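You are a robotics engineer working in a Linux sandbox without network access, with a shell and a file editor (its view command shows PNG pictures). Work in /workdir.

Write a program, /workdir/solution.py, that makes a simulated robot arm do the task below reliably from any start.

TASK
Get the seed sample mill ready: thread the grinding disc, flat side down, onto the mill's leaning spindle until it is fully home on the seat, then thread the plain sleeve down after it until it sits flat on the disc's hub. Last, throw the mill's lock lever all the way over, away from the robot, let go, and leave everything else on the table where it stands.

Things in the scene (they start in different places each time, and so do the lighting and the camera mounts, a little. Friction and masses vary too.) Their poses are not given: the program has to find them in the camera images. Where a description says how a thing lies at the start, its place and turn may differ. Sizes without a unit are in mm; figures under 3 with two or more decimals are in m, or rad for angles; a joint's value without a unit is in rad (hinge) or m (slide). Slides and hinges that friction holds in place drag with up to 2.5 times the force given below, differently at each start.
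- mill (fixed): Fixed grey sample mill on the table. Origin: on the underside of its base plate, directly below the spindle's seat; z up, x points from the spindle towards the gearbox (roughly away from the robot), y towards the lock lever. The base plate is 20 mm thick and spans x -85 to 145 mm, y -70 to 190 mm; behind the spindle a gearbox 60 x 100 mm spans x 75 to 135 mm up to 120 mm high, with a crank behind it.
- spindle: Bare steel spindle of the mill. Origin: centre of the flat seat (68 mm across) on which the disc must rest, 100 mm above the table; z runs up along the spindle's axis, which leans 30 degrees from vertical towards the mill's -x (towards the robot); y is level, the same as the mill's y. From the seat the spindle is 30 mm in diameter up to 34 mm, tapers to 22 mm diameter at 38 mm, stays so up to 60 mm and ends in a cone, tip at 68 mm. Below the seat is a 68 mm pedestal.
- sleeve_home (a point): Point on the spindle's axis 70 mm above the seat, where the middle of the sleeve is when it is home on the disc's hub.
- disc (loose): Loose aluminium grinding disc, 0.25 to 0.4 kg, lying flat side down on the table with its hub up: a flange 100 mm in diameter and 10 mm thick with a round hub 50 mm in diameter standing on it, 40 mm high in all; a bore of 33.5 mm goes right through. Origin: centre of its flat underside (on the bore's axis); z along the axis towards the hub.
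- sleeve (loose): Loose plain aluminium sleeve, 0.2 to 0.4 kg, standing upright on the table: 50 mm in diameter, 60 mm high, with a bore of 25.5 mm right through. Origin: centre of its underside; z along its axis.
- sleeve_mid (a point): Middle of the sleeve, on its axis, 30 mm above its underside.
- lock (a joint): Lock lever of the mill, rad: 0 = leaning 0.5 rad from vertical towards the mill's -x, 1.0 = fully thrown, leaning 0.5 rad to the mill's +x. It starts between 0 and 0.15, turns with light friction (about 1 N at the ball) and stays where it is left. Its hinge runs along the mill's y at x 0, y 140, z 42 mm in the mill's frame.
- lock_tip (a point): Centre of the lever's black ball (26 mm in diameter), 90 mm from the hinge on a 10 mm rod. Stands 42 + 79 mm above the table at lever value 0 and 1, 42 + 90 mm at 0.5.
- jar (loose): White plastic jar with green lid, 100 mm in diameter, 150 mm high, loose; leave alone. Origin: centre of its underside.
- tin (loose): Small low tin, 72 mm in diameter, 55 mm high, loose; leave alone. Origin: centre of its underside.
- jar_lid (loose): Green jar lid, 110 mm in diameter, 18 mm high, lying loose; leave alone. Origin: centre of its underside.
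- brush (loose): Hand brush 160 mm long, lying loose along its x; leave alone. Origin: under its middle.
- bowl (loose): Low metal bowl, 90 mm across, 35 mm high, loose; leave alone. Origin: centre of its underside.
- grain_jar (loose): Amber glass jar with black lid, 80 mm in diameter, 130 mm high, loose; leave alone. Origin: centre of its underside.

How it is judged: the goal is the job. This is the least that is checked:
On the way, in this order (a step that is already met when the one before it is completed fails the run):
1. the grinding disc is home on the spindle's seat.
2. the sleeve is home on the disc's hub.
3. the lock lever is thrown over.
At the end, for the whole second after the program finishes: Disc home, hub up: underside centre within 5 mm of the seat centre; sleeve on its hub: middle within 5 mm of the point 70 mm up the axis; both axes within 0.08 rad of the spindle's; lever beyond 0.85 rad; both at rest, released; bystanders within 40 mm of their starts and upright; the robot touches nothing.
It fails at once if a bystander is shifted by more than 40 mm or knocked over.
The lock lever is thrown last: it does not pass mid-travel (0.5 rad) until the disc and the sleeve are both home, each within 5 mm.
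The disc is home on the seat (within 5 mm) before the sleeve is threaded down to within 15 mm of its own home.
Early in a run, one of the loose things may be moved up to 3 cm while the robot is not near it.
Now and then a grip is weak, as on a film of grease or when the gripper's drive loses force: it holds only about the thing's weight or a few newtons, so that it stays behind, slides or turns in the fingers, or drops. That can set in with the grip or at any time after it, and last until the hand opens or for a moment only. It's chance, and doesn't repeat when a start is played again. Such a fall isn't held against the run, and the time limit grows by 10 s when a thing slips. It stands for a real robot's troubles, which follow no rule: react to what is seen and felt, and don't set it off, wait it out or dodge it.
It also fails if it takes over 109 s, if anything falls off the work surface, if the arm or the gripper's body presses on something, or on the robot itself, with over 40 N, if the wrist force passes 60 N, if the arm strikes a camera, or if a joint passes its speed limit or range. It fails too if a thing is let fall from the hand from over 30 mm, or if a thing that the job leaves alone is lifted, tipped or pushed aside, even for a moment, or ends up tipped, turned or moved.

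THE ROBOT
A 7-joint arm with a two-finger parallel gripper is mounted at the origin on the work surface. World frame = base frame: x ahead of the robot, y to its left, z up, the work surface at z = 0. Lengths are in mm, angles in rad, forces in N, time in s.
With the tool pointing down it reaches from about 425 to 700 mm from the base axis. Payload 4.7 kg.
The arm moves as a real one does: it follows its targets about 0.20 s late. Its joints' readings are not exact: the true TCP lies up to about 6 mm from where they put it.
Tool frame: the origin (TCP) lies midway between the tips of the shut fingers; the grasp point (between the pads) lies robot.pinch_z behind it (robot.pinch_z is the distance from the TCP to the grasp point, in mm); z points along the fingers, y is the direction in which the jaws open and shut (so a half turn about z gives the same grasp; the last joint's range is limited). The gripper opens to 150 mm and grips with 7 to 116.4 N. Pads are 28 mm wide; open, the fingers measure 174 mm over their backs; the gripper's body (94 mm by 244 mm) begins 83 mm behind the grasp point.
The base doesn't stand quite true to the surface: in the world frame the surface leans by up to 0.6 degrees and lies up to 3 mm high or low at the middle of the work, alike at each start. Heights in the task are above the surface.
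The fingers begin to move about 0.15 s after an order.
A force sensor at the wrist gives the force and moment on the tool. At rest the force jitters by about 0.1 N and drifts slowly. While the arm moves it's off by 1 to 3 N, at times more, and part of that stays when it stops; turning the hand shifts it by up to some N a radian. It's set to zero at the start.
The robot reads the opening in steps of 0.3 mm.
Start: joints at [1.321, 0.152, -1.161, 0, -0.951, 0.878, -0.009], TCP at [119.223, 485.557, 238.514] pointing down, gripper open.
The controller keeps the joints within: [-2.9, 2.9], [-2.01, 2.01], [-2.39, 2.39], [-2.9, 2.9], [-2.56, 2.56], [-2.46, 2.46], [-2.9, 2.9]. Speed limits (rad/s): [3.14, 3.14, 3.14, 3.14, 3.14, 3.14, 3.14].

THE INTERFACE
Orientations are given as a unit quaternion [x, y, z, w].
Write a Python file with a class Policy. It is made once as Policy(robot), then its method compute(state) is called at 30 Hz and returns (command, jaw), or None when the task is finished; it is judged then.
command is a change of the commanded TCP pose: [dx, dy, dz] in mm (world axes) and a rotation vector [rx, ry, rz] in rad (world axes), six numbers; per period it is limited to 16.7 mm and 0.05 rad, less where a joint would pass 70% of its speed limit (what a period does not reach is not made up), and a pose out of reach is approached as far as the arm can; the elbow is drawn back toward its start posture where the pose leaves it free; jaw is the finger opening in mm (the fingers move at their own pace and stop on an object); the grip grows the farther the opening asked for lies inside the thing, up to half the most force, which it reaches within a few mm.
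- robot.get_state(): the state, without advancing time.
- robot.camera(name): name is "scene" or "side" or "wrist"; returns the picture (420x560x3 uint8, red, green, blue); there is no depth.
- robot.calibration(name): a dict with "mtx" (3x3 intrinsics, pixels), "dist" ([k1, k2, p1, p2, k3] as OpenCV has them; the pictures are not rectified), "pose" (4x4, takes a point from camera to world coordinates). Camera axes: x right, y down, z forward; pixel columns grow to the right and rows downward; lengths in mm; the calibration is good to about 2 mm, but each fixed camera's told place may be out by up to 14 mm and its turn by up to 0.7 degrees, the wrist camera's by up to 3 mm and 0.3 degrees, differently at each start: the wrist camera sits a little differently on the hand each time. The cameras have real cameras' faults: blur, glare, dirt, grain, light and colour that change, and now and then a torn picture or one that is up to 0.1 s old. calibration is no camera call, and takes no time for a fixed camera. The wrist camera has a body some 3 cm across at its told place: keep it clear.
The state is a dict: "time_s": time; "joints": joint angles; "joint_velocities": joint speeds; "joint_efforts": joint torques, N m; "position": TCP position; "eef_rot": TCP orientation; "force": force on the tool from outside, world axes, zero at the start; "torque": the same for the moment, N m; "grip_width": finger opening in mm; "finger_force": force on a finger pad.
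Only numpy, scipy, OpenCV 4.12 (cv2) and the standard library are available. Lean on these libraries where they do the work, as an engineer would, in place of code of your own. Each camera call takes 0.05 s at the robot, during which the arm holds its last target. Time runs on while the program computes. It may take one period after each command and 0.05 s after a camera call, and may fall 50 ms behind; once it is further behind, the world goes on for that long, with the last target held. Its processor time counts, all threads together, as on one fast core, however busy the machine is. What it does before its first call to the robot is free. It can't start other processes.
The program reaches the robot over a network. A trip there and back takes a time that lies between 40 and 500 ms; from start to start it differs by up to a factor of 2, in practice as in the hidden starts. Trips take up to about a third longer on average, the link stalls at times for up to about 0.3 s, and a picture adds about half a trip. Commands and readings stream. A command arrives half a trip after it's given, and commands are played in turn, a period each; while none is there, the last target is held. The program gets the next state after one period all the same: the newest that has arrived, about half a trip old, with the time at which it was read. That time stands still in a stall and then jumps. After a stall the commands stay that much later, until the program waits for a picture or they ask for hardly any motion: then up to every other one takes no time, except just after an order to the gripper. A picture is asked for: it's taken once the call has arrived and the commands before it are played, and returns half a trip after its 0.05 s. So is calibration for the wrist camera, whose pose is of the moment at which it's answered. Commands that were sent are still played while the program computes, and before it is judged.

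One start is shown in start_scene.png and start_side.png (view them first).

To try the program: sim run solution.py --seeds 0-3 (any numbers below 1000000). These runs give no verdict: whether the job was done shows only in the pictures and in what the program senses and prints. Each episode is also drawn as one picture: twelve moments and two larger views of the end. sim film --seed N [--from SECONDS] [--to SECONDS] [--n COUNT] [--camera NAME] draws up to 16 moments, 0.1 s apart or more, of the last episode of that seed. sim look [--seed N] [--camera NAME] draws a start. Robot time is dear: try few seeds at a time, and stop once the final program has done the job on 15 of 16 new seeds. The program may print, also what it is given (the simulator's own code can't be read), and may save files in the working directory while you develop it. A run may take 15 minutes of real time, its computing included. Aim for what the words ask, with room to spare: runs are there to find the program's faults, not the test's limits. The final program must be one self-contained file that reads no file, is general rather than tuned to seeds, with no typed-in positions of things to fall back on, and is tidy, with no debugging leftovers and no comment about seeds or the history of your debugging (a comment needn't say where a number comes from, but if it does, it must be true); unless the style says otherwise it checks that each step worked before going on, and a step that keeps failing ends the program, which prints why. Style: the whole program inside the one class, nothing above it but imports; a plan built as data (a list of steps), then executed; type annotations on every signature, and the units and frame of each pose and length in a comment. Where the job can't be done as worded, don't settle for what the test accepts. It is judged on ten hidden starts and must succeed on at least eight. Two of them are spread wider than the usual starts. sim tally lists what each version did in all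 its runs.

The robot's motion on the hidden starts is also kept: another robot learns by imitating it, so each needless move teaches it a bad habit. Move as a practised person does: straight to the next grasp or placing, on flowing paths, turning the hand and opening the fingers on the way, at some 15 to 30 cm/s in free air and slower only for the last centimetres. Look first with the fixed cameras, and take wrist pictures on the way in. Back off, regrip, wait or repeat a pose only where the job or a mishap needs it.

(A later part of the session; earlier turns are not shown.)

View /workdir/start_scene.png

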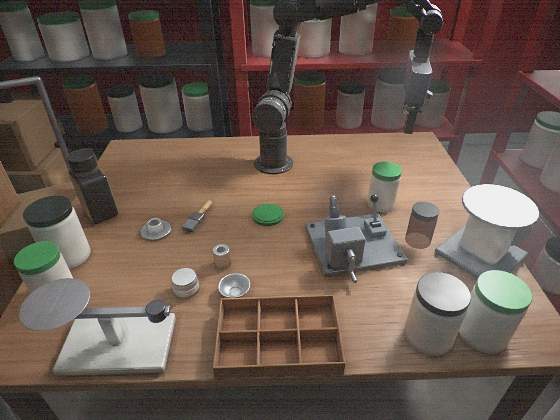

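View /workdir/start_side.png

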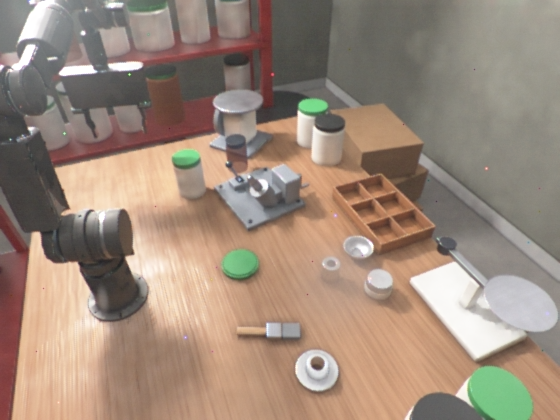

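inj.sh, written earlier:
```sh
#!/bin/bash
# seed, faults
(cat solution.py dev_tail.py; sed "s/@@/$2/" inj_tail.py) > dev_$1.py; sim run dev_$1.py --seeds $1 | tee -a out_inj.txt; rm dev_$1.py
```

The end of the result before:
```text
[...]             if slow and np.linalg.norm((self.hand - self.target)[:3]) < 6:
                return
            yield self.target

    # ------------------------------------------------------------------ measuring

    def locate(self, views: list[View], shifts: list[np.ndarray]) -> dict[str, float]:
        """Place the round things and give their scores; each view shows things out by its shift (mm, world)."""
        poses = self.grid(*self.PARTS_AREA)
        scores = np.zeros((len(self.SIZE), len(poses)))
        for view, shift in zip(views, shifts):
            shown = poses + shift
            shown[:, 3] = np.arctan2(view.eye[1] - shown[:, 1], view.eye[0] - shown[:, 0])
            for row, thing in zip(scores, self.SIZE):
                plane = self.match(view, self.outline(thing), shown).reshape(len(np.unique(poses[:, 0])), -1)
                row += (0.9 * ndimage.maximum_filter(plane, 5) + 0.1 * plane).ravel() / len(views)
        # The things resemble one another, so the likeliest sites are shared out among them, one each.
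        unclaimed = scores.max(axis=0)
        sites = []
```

```bash
cd /workdir; md5sum solution.py; sim run solution.py --seeds 100-103 | tee f1.txt; sim run solution.py --seeds 104-107 | tee f2.txt
```

```text
bb4ecc823b2cf68ee0d41a561bd96aea  solution.py
seed 100: ran (37.9 s, 0.86 s of it while the program computed)
  peaks (forces smoothed over 0.04 s; joint_speed as a share of its limit): {'wrist_N': 24.64, 'joint_speed': 0.45}
  printed:
    Done: the disc and the sleeve are home and the lever is thrown.
seed 101: ran (38.6 s, 0.85 s of it while the program computed)
  peaks (forces smoothed over 0.04 s; joint_speed as a share of its limit): {'wrist_N': 27.17, 'joint_speed': 0.4}
  printed:
    Done: the disc and the sleeve are home and the lever is thrown.
seed 102: ran (38.19 s, 0.83 s of it while the program computed)
  peaks (forces smoothed over 0.04 s; joint_speed as a share of its limit): {'wrist_N': 25.26, 'joint_speed': 0.53}
  printed:
    Done: the disc and the sleeve are home and the lever is thrown.
seed 103: ran (44.5 s, 0.77 s of it while the program computed)
  peaks (forces smoothed over 0.04 s; joint_speed as a share of its limit): {'wrist_N': 26.82, 'joint_speed': 0.35}
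  printed:
    carry disc: it slipped out of the fingers
    carry disc: it slipped out of the fingers
    Done: the disc and the sleeve are home and the lever is thrown.
seed 100 drawn, picture: /workdir/pics/film_46_100.png
seed 101 drawn, picture: /workdir/pics/film_46_101.png
seed 102 drawn, picture: /workdir/pics/film_46_102.png
seed 103 drawn, picture: /workdir/pics/film_46_103.png
4 run
seed 104: ran (37.3 s, 0.82 s of it while the program computed)
  peaks (forces smoothed over 0.04 s; joint_speed as a share of its limit): {'wrist_N': 29.75, 'joint_speed': 0.4}
  printed:
    Done: the disc and the sleeve are home and the lever is thrown.
seed 105: ran (38.81 s, 0.76 s of it while the program computed)
  peaks (forces smoothed over 0.04 s; joint_speed as a share of its limit): {'wrist_N': 22.89, 'joint_speed': 0.43}
  printed:
    Done: the disc and the sleeve are home and the lever is thrown.
seed 106: ran (36.77 s, 0.84 s of it while the program computed)
  peaks (forces smoothed over 0.04 s; joint_speed as a share of its limit): {'wrist_N': 27.47, 'joint_speed': 0.4}
  printed:
    Done: the disc and the sleeve are home and the lever is thrown.
seed 107: ran (36.63 s, 0.82 s of it while the program computed)
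  peaks (forces smoothed over 0.04 s; joint_speed as a share of its limit): {'wrist_N': 25.36, 'joint_speed': 0.38}
  printed:
    Done: the disc and the sleeve are home and the lever is thrown.
seed 104 drawn, picture: /workdir/pics/film_50_104.png
seed 105 drawn, picture: /workdir/pics/film_50_105.png
seed 106 drawn, picture: /workdir/pics/film_50_106.png
seed 107 drawn, picture: /workdir/pics/film_50_107.png
4 run
```

```bash
cd /workdir; cat > ends.py <<'E'
import cv2,numpy as np,glob,sys
rows=[]
for s in sys.argv[1:]:
    im=cv2.imread(sorted(glob.glob(f'pics/film_*_{s}.png'))[-1])
    a=cv2.resize(im[60:190,20:280],None,fx=2,fy=2,interpolation=2); b=cv2.resize(im[510:640,920:1180],None,fx=2,fy=2,interpolation=2)
    c=cv2.resize(im[795:985,790:1020],(630,520),interpolation=2)
    rows.append(cv2.putText(np.hstack([np.vstack([a,b]),c]),s,(5,25),0,.9,(0,255,0),2))
o=np.vstack([np.hstack(rows[k:k+2]) for k in range(0,len(rows),2)])
cv2.imwrite('m.png',cv2.resize(o,None,fx=.85,fy=.85,interpolation=cv2.INTER_AREA))
E
python3 ends.py 100 101 102 103 104 105 106 107; sim film --seed 103 --from 6 --to 16 --n 16 --camera wrist
```

View /workdir/m.png

View /workdir/pics/part_5_103.png

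```text
picture: /workdir/pics/part_5_103.png
```

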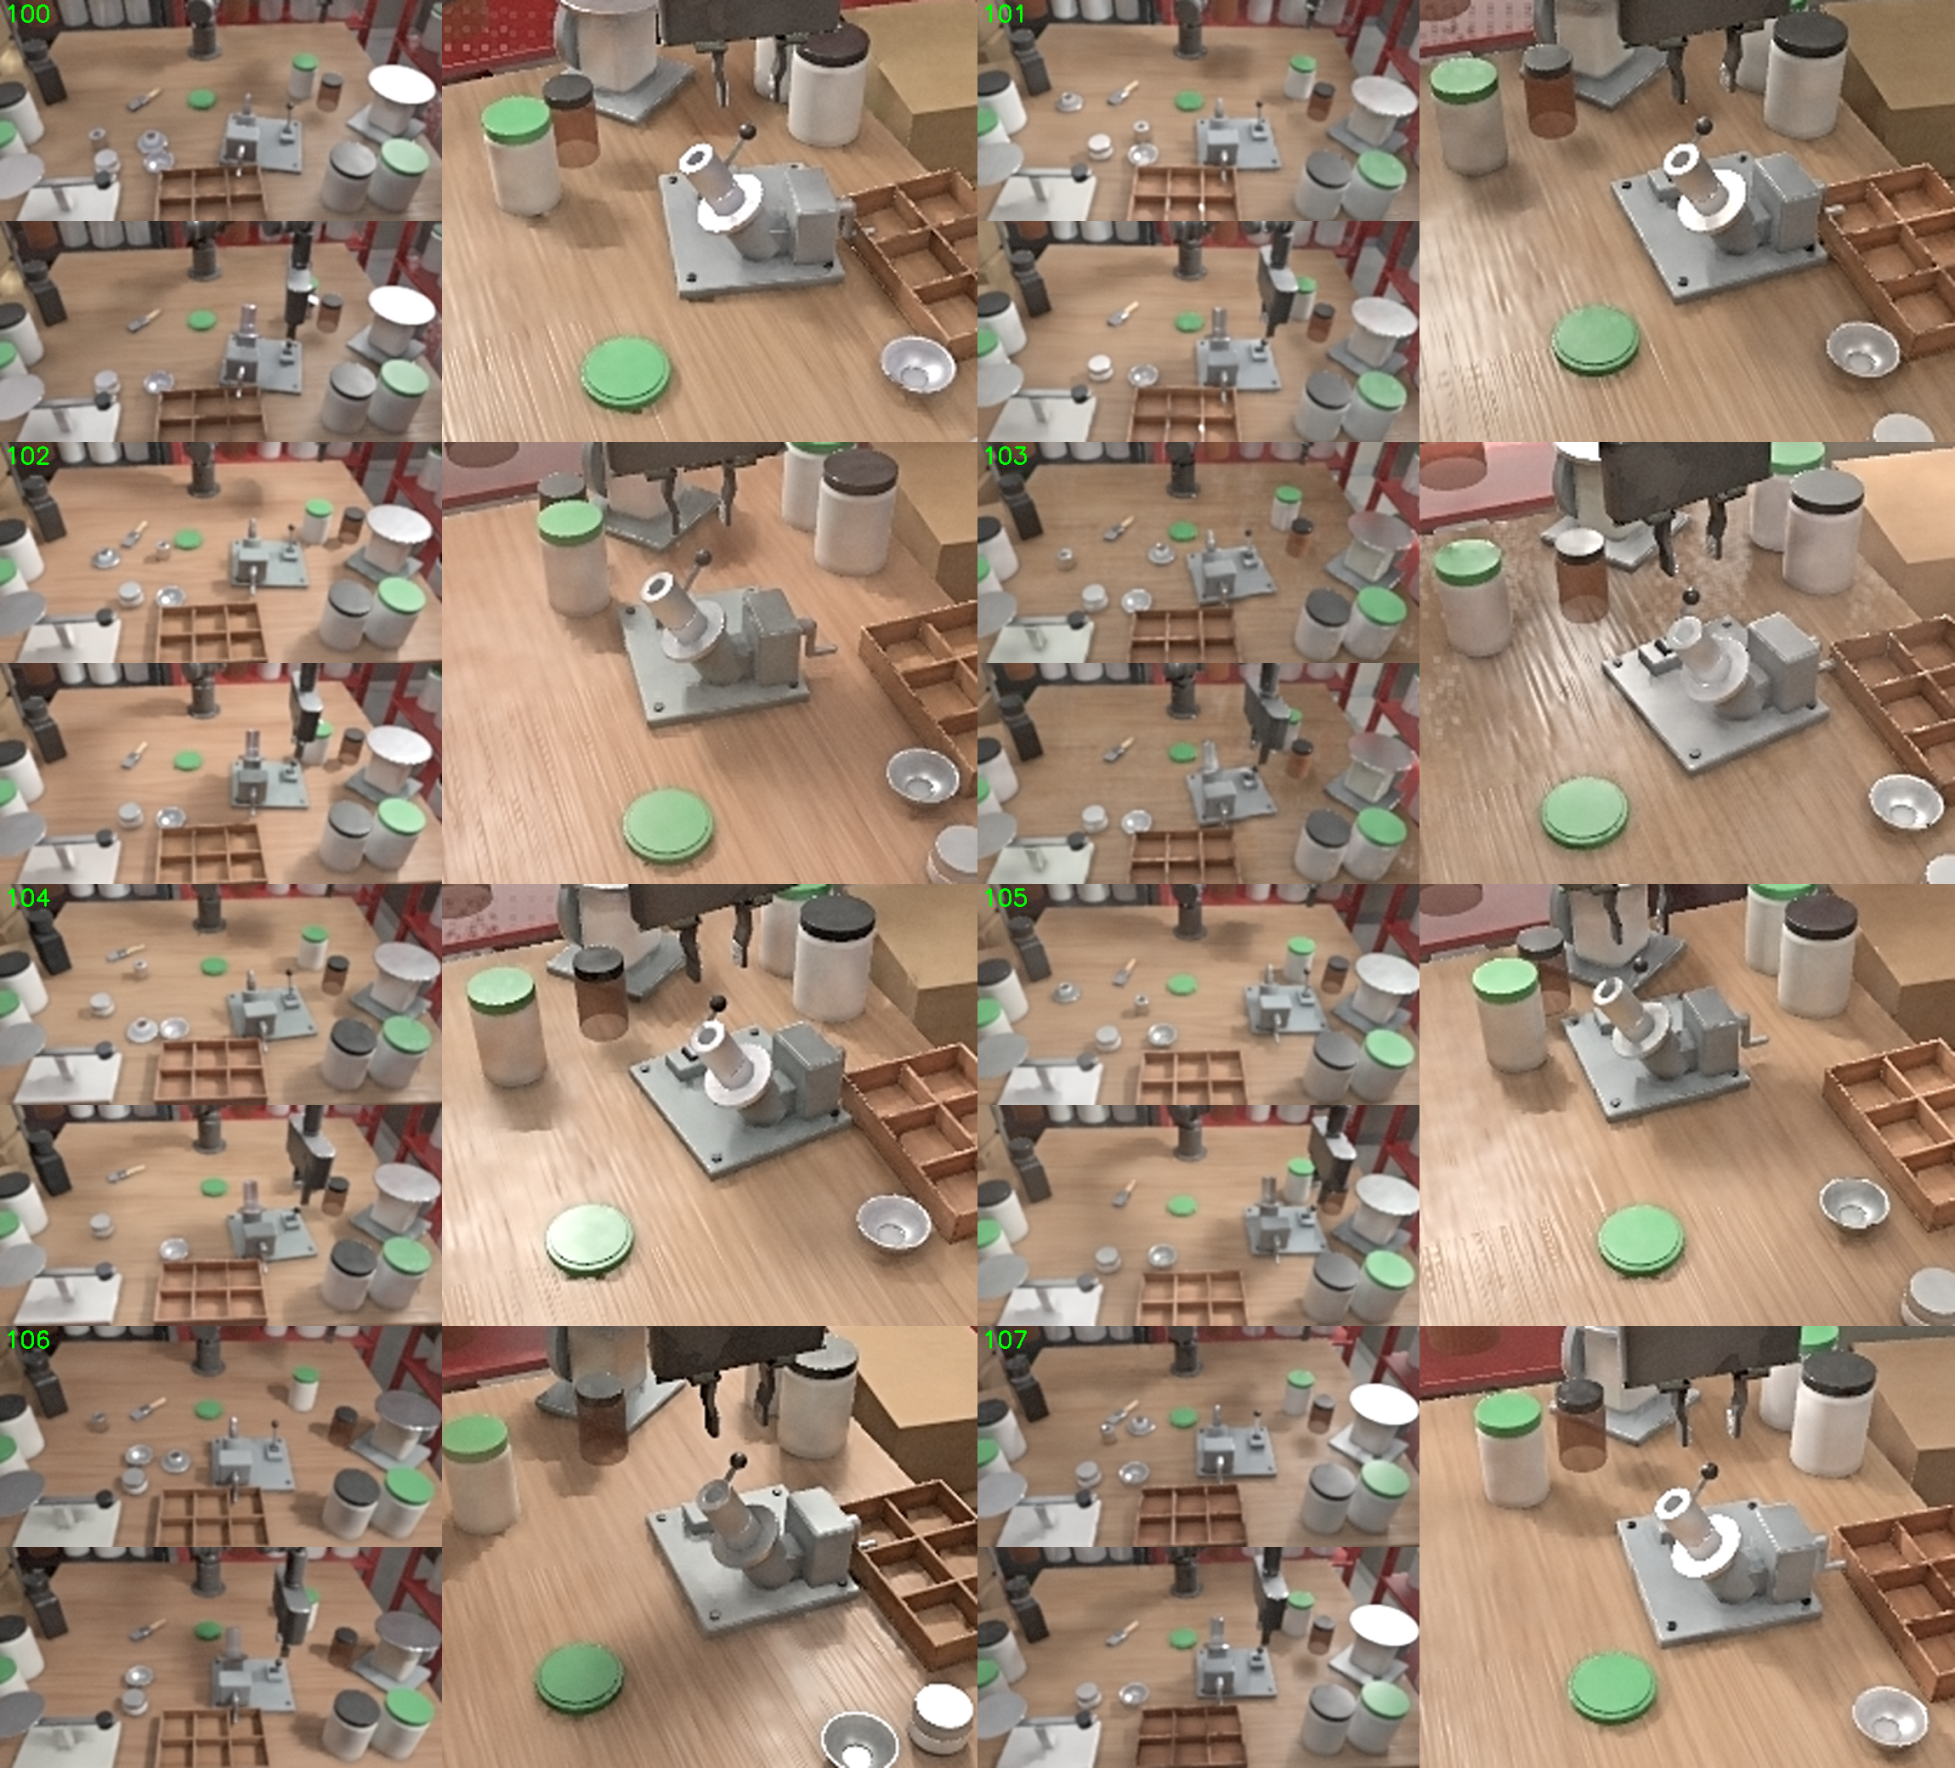

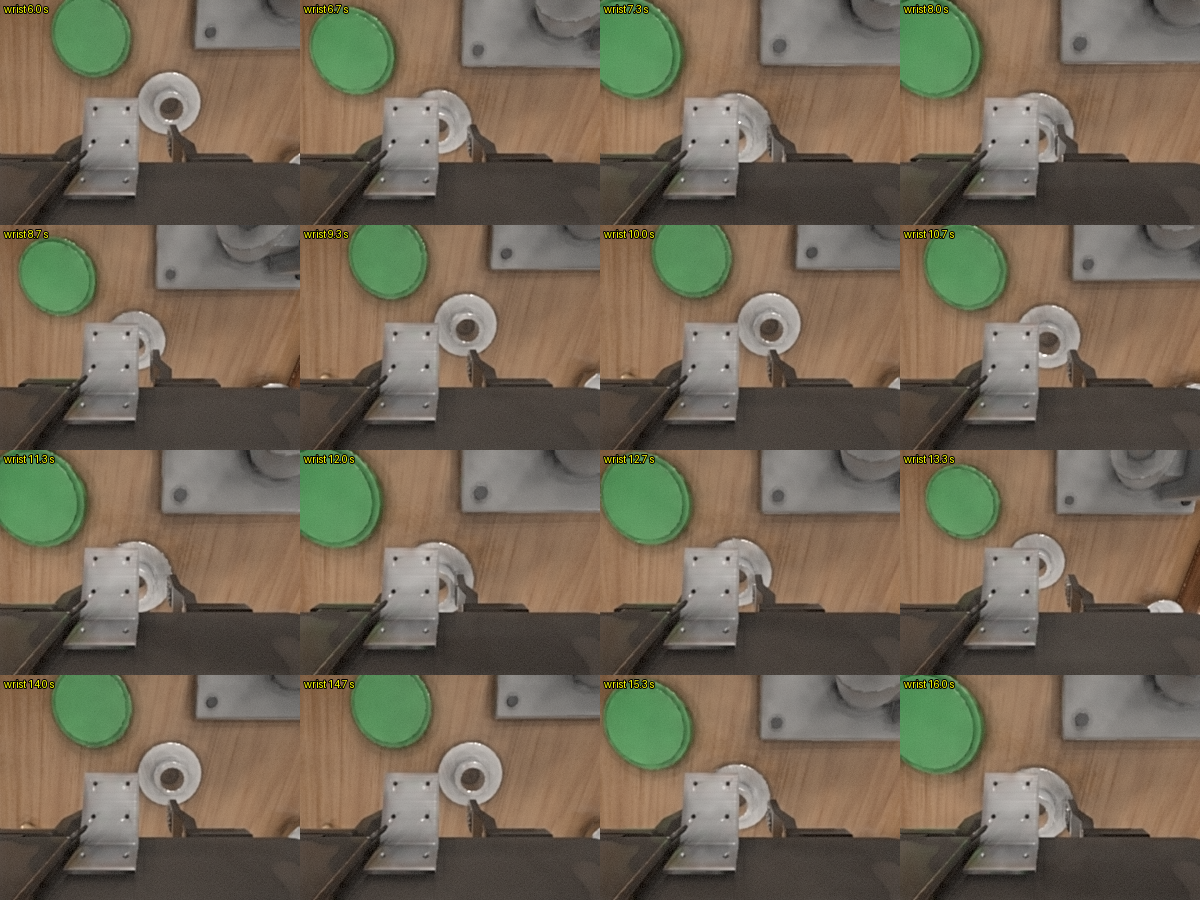

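```bash
cd /workdir; sim run solution.py --seeds 103; sim run solution.py --seeds 108-111 | tee f3.txt; sim run solution.py --seeds 112-115 | tee f4.txt; python3 ends.py 108 109 110 111 112 113 114 115
```

View /workdir/m.png

```text
seed 103: ran (36.15 s, 0.76 s of it while the program computed)
  peaks (forces smoothed over 0.04 s; joint_speed as a share of its limit): {'wrist_N': 33.07, 'joint_speed': 0.35}
  printed:
    Done: the disc and the sleeve are home and the lever is thrown.
seed 103 drawn, picture: /workdir/pics/film_51_103.png
1 run
seed 108: ran (38.75 s, 0.85 s of it while the program computed)
  peaks (forces smoothed over 0.04 s; joint_speed as a share of its limit): {'wrist_N': 32.22, 'joint_speed': 0.37}
  printed:
    Done: the disc and the sleeve are home and the lever is thrown.
seed 109: ran (36.84 s, 0.82 s of it while the program computed)
  peaks (forces smoothed over 0.04 s; joint_speed as a share of its limit): {'wrist_N': 14.08, 'joint_speed': 0.43}
  printed:
    Done: the disc and the sleeve are home and the lever is thrown.
seed 110: ran (36.73 s, 0.83 s of it while the program computed)
  peaks (forces smoothed over 0.04 s; joint_speed as a share of its limit): {'wrist_N': 30.57, 'joint_speed': 0.42}
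  printed:
    Done: the disc and the sleeve are home and the lever is thrown.
seed 111: ran (38.25 s, 0.77 s of it while the program computed)
  peaks (forces smoothed over 0.04 s; joint_speed as a share of its limit): {'wrist_N': 35.89, 'joint_speed': 0.43}
  printed:
    Done: the disc and the sleeve are home and the lever is thrown.
seed 108 drawn, picture: /workdir/pics/film_55_108.png
seed 109 drawn, picture: /workdir/pics/film_55_109.png
seed 110 drawn, picture: /workdir/pics/film_55_110.png
seed 111 drawn, picture: /workdir/pics/film_55_111.png
4 run
seed 112: ran (39.36 s, 0.81 s of it while the program computed)
  peaks (forces smoothed over 0.04 s; joint_speed as a share of its limit): {'wrist_N': 44.95, 'joint_speed': 0.38}
  printed:
    Done: the disc and the sleeve are home and the lever is thrown.
seed 113: ran (43.14 s, 0.77 s of it while the program computed)
  peaks (forces smoothed over 0.04 s; joint_speed as a share of its limit): {'wrist_N': 40.35, 'joint_speed': 0.41}
  printed:
    carry sleeve: it slipped out of the fingers
    Done: the disc and the sleeve are home and the lever is thrown.
seed 114: ran (37.98 s, 0.82 s of it while the program computed)
  peaks (forces smoothed over 0.04 s; joint_speed as a share of its limit): {'wrist_N': 21.83, 'joint_speed': 0.41}
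  printed:
    Done: the disc and the sleeve are home and the lever is thrown.
seed 115: ran (39.88 s, 0.77 s of it while the program computed)
  peaks (forces smoothed over 0.04 s; joint_speed as a share of its limit): {'wrist_N': 33.8, 'joint_speed': 0.38}
  printed:
    Done: the disc and the sleeve are home and the lever is thrown.
seed 112 drawn, picture: /workdir/pics/film_59_112.png
seed 113 drawn, picture: /workdir/pics/film_59_113.png
seed 114 drawn, picture: /workdir/pics/film_59_114.png
seed 115 drawn, picture: /workdir/pics/film_59_115.png
4 run
```

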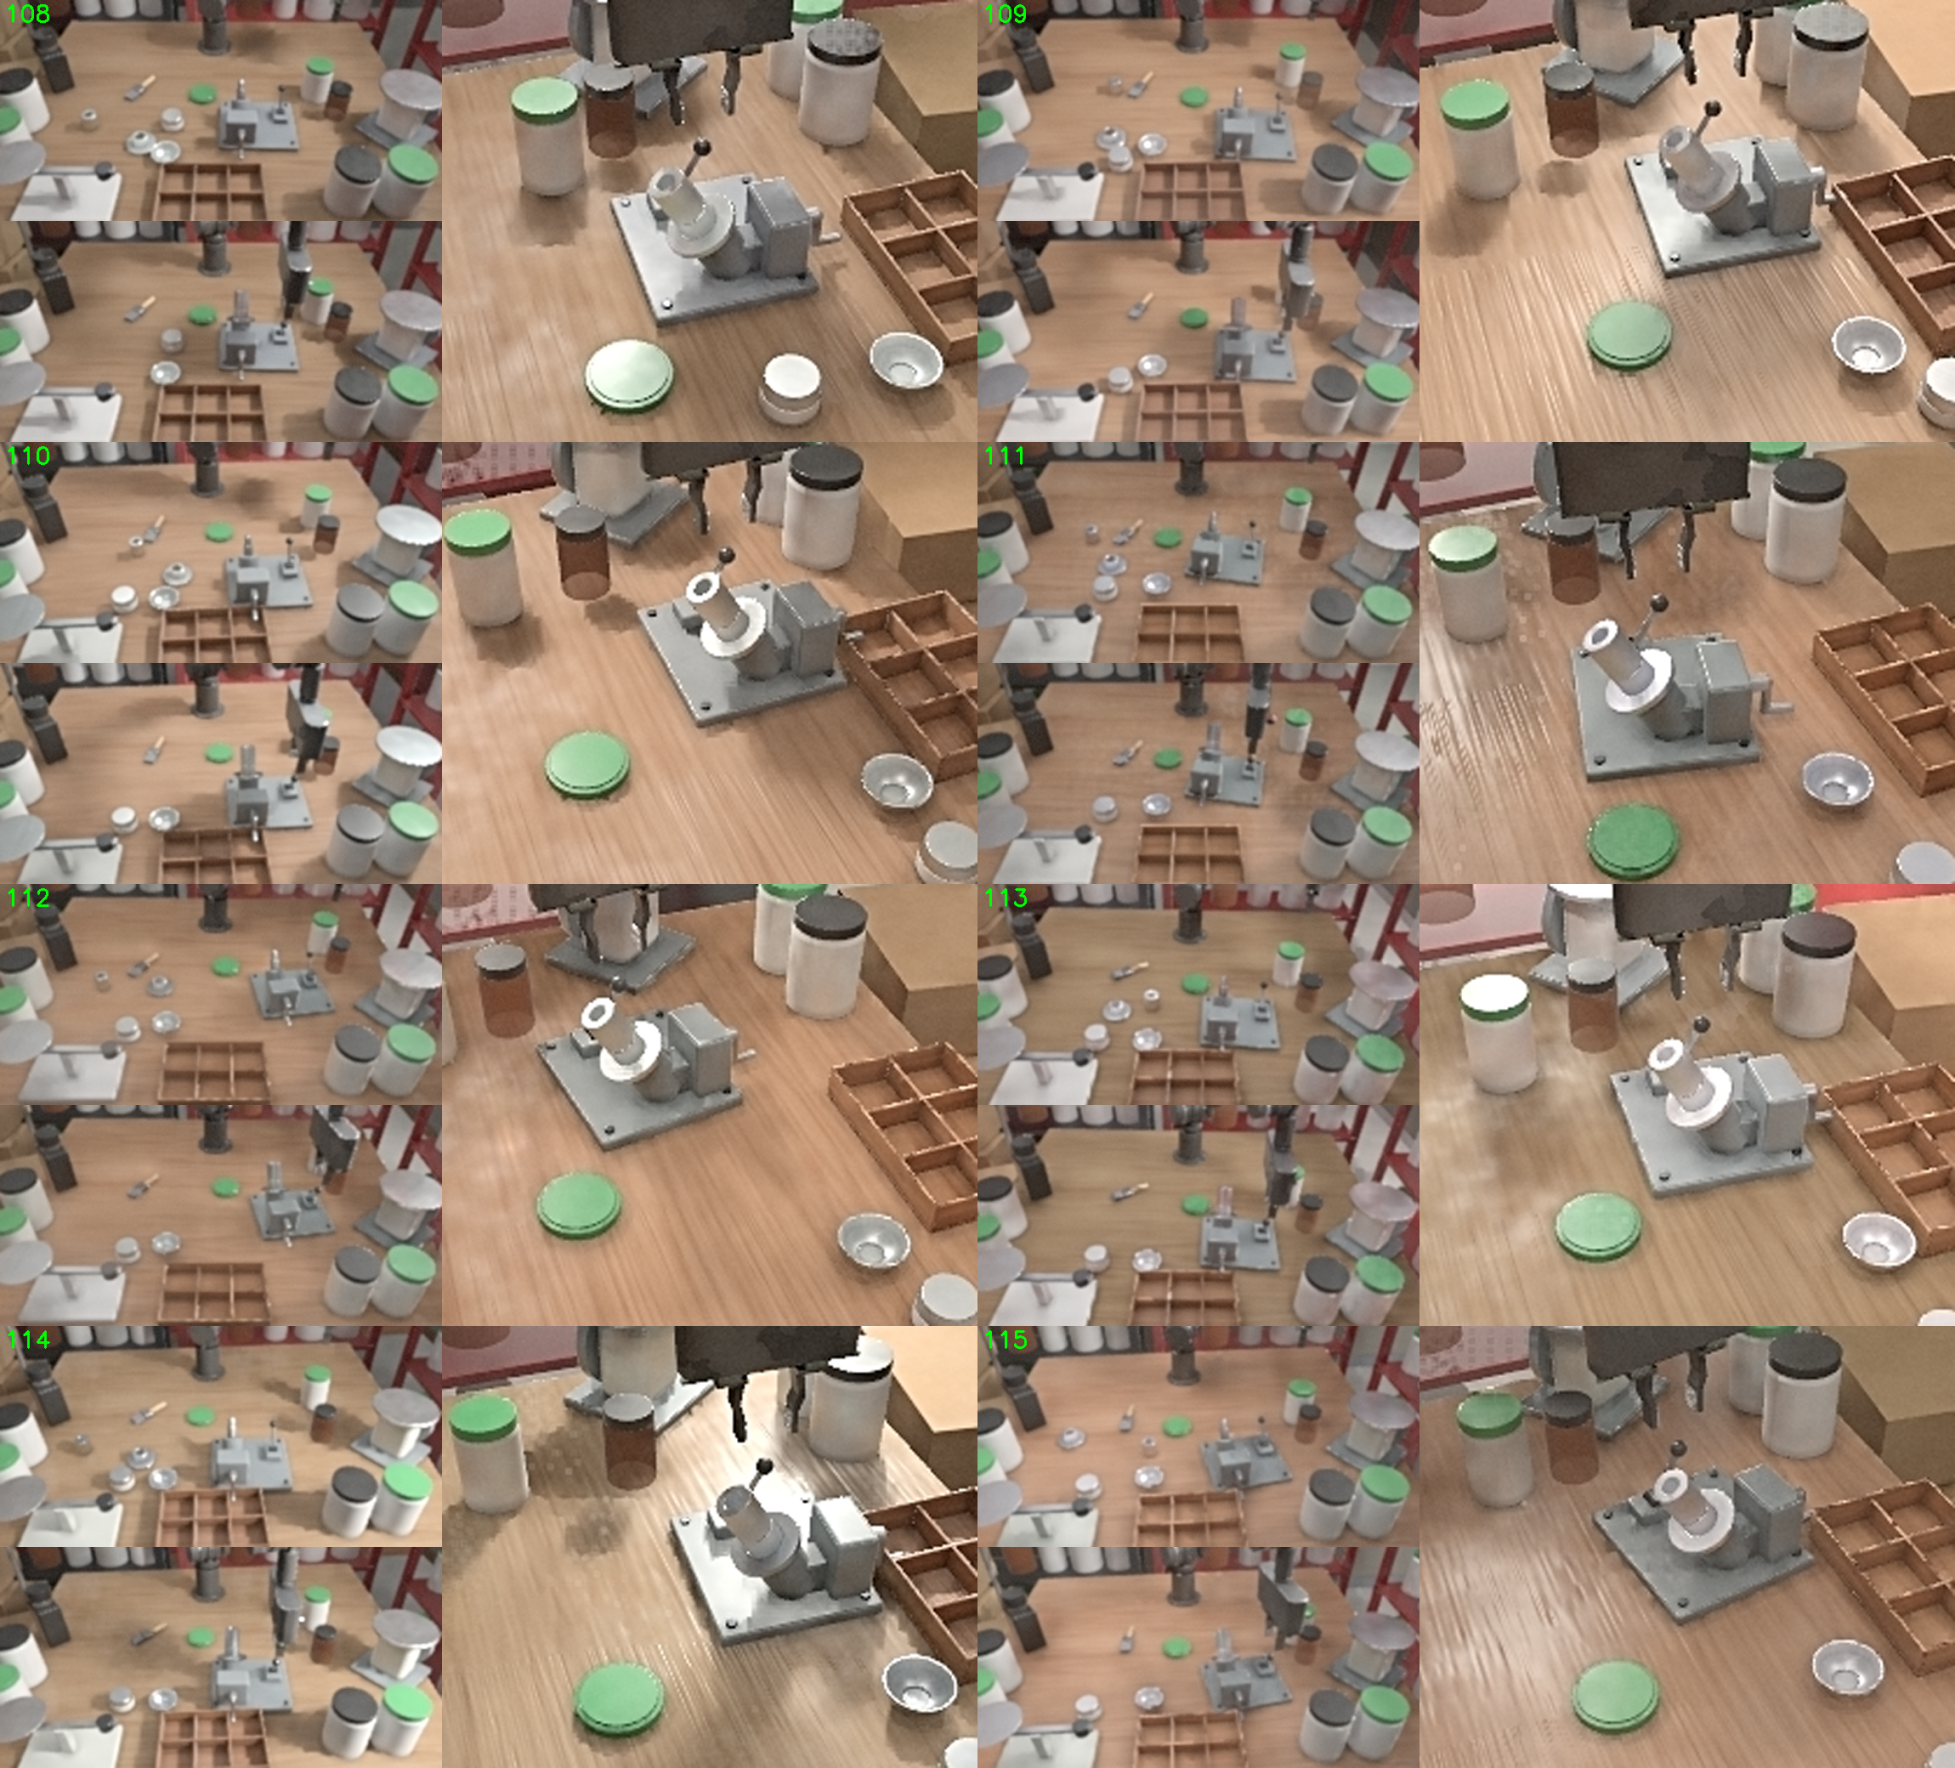

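```bash
cd /workdir; md5sum solution.py; python3 - <<'E'
import ast
t=ast.parse(open('solution.py').read())
print([type(n).__name__ for n in t.body])
print('unannotated:',[f.name for f in ast.walk(t) if isinstance(f,ast.FunctionDef) and (f.returns is None or any(a.annotation is None and a.arg!='self' for a in f.args.args))])
E
grep -n -i -E "seed|debug|open\(" solution.py; sim tally | tail -8; mkdir -p scratch; mv data *.txt o1 o2 o3 m.png m2.png pl.png scene.png side.png inj.sh $(ls *.py | grep -v '^solution.py$') scratch/; rm -rf __pycache__; ls
```

```text
bb4ecc823b2cf68ee0d41a561bd96aea  solution.py
['ImportFrom', 'ImportFrom', 'ImportFrom', 'Import', 'Import', 'ImportFrom', 'ImportFrom', 'ImportFrom', 'ImportFrom', 'ClassDef']
unannotated: []
version 14, dev_12.py: 1 runs, on seeds 12; peak wrist force 55 N, highest fall 8 mm, largest shift of a thing to be left alone 0 mm
version 15, dev_15.py: 1 runs, on seeds 15; peak wrist force 26 N, highest fall 0 mm, largest shift of a thing to be left alone 0 mm
version 16, dev_16.py: 1 runs, on seeds 16; peak wrist force 60 N, highest fall 0 mm, largest shift of a thing to be left alone 0 mm
version 17, dev_15.py: 1 runs, on seeds 15; peak wrist force 18 N, highest fall 94 mm, largest shift of a thing to be left alone 0 mm
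version 18, dev_13.py: 1 runs, on seeds 13; peak wrist force 39 N, highest fall 110 mm, largest shift of a thing to be left alone 0 mm
version 19, dev_11.py: 1 runs, on seeds 11; peak wrist force 25 N, highest fall 0 mm, largest shift of a thing to be left alone 0 mm
version 20, dev_16.py: 1 runs, on seeds 16; peak wrist force 19 N, highest fall 0 mm, largest shift of a thing to be left alone 0 mm
version 21, solution.py as it stands: 17 runs, on seeds 100-115; peak wrist force 45 N, highest fall 1 mm, largest shift of a thing to be left alone 0 mm
pics
scratch
solution.py
start_scene.png
start_side.png
```

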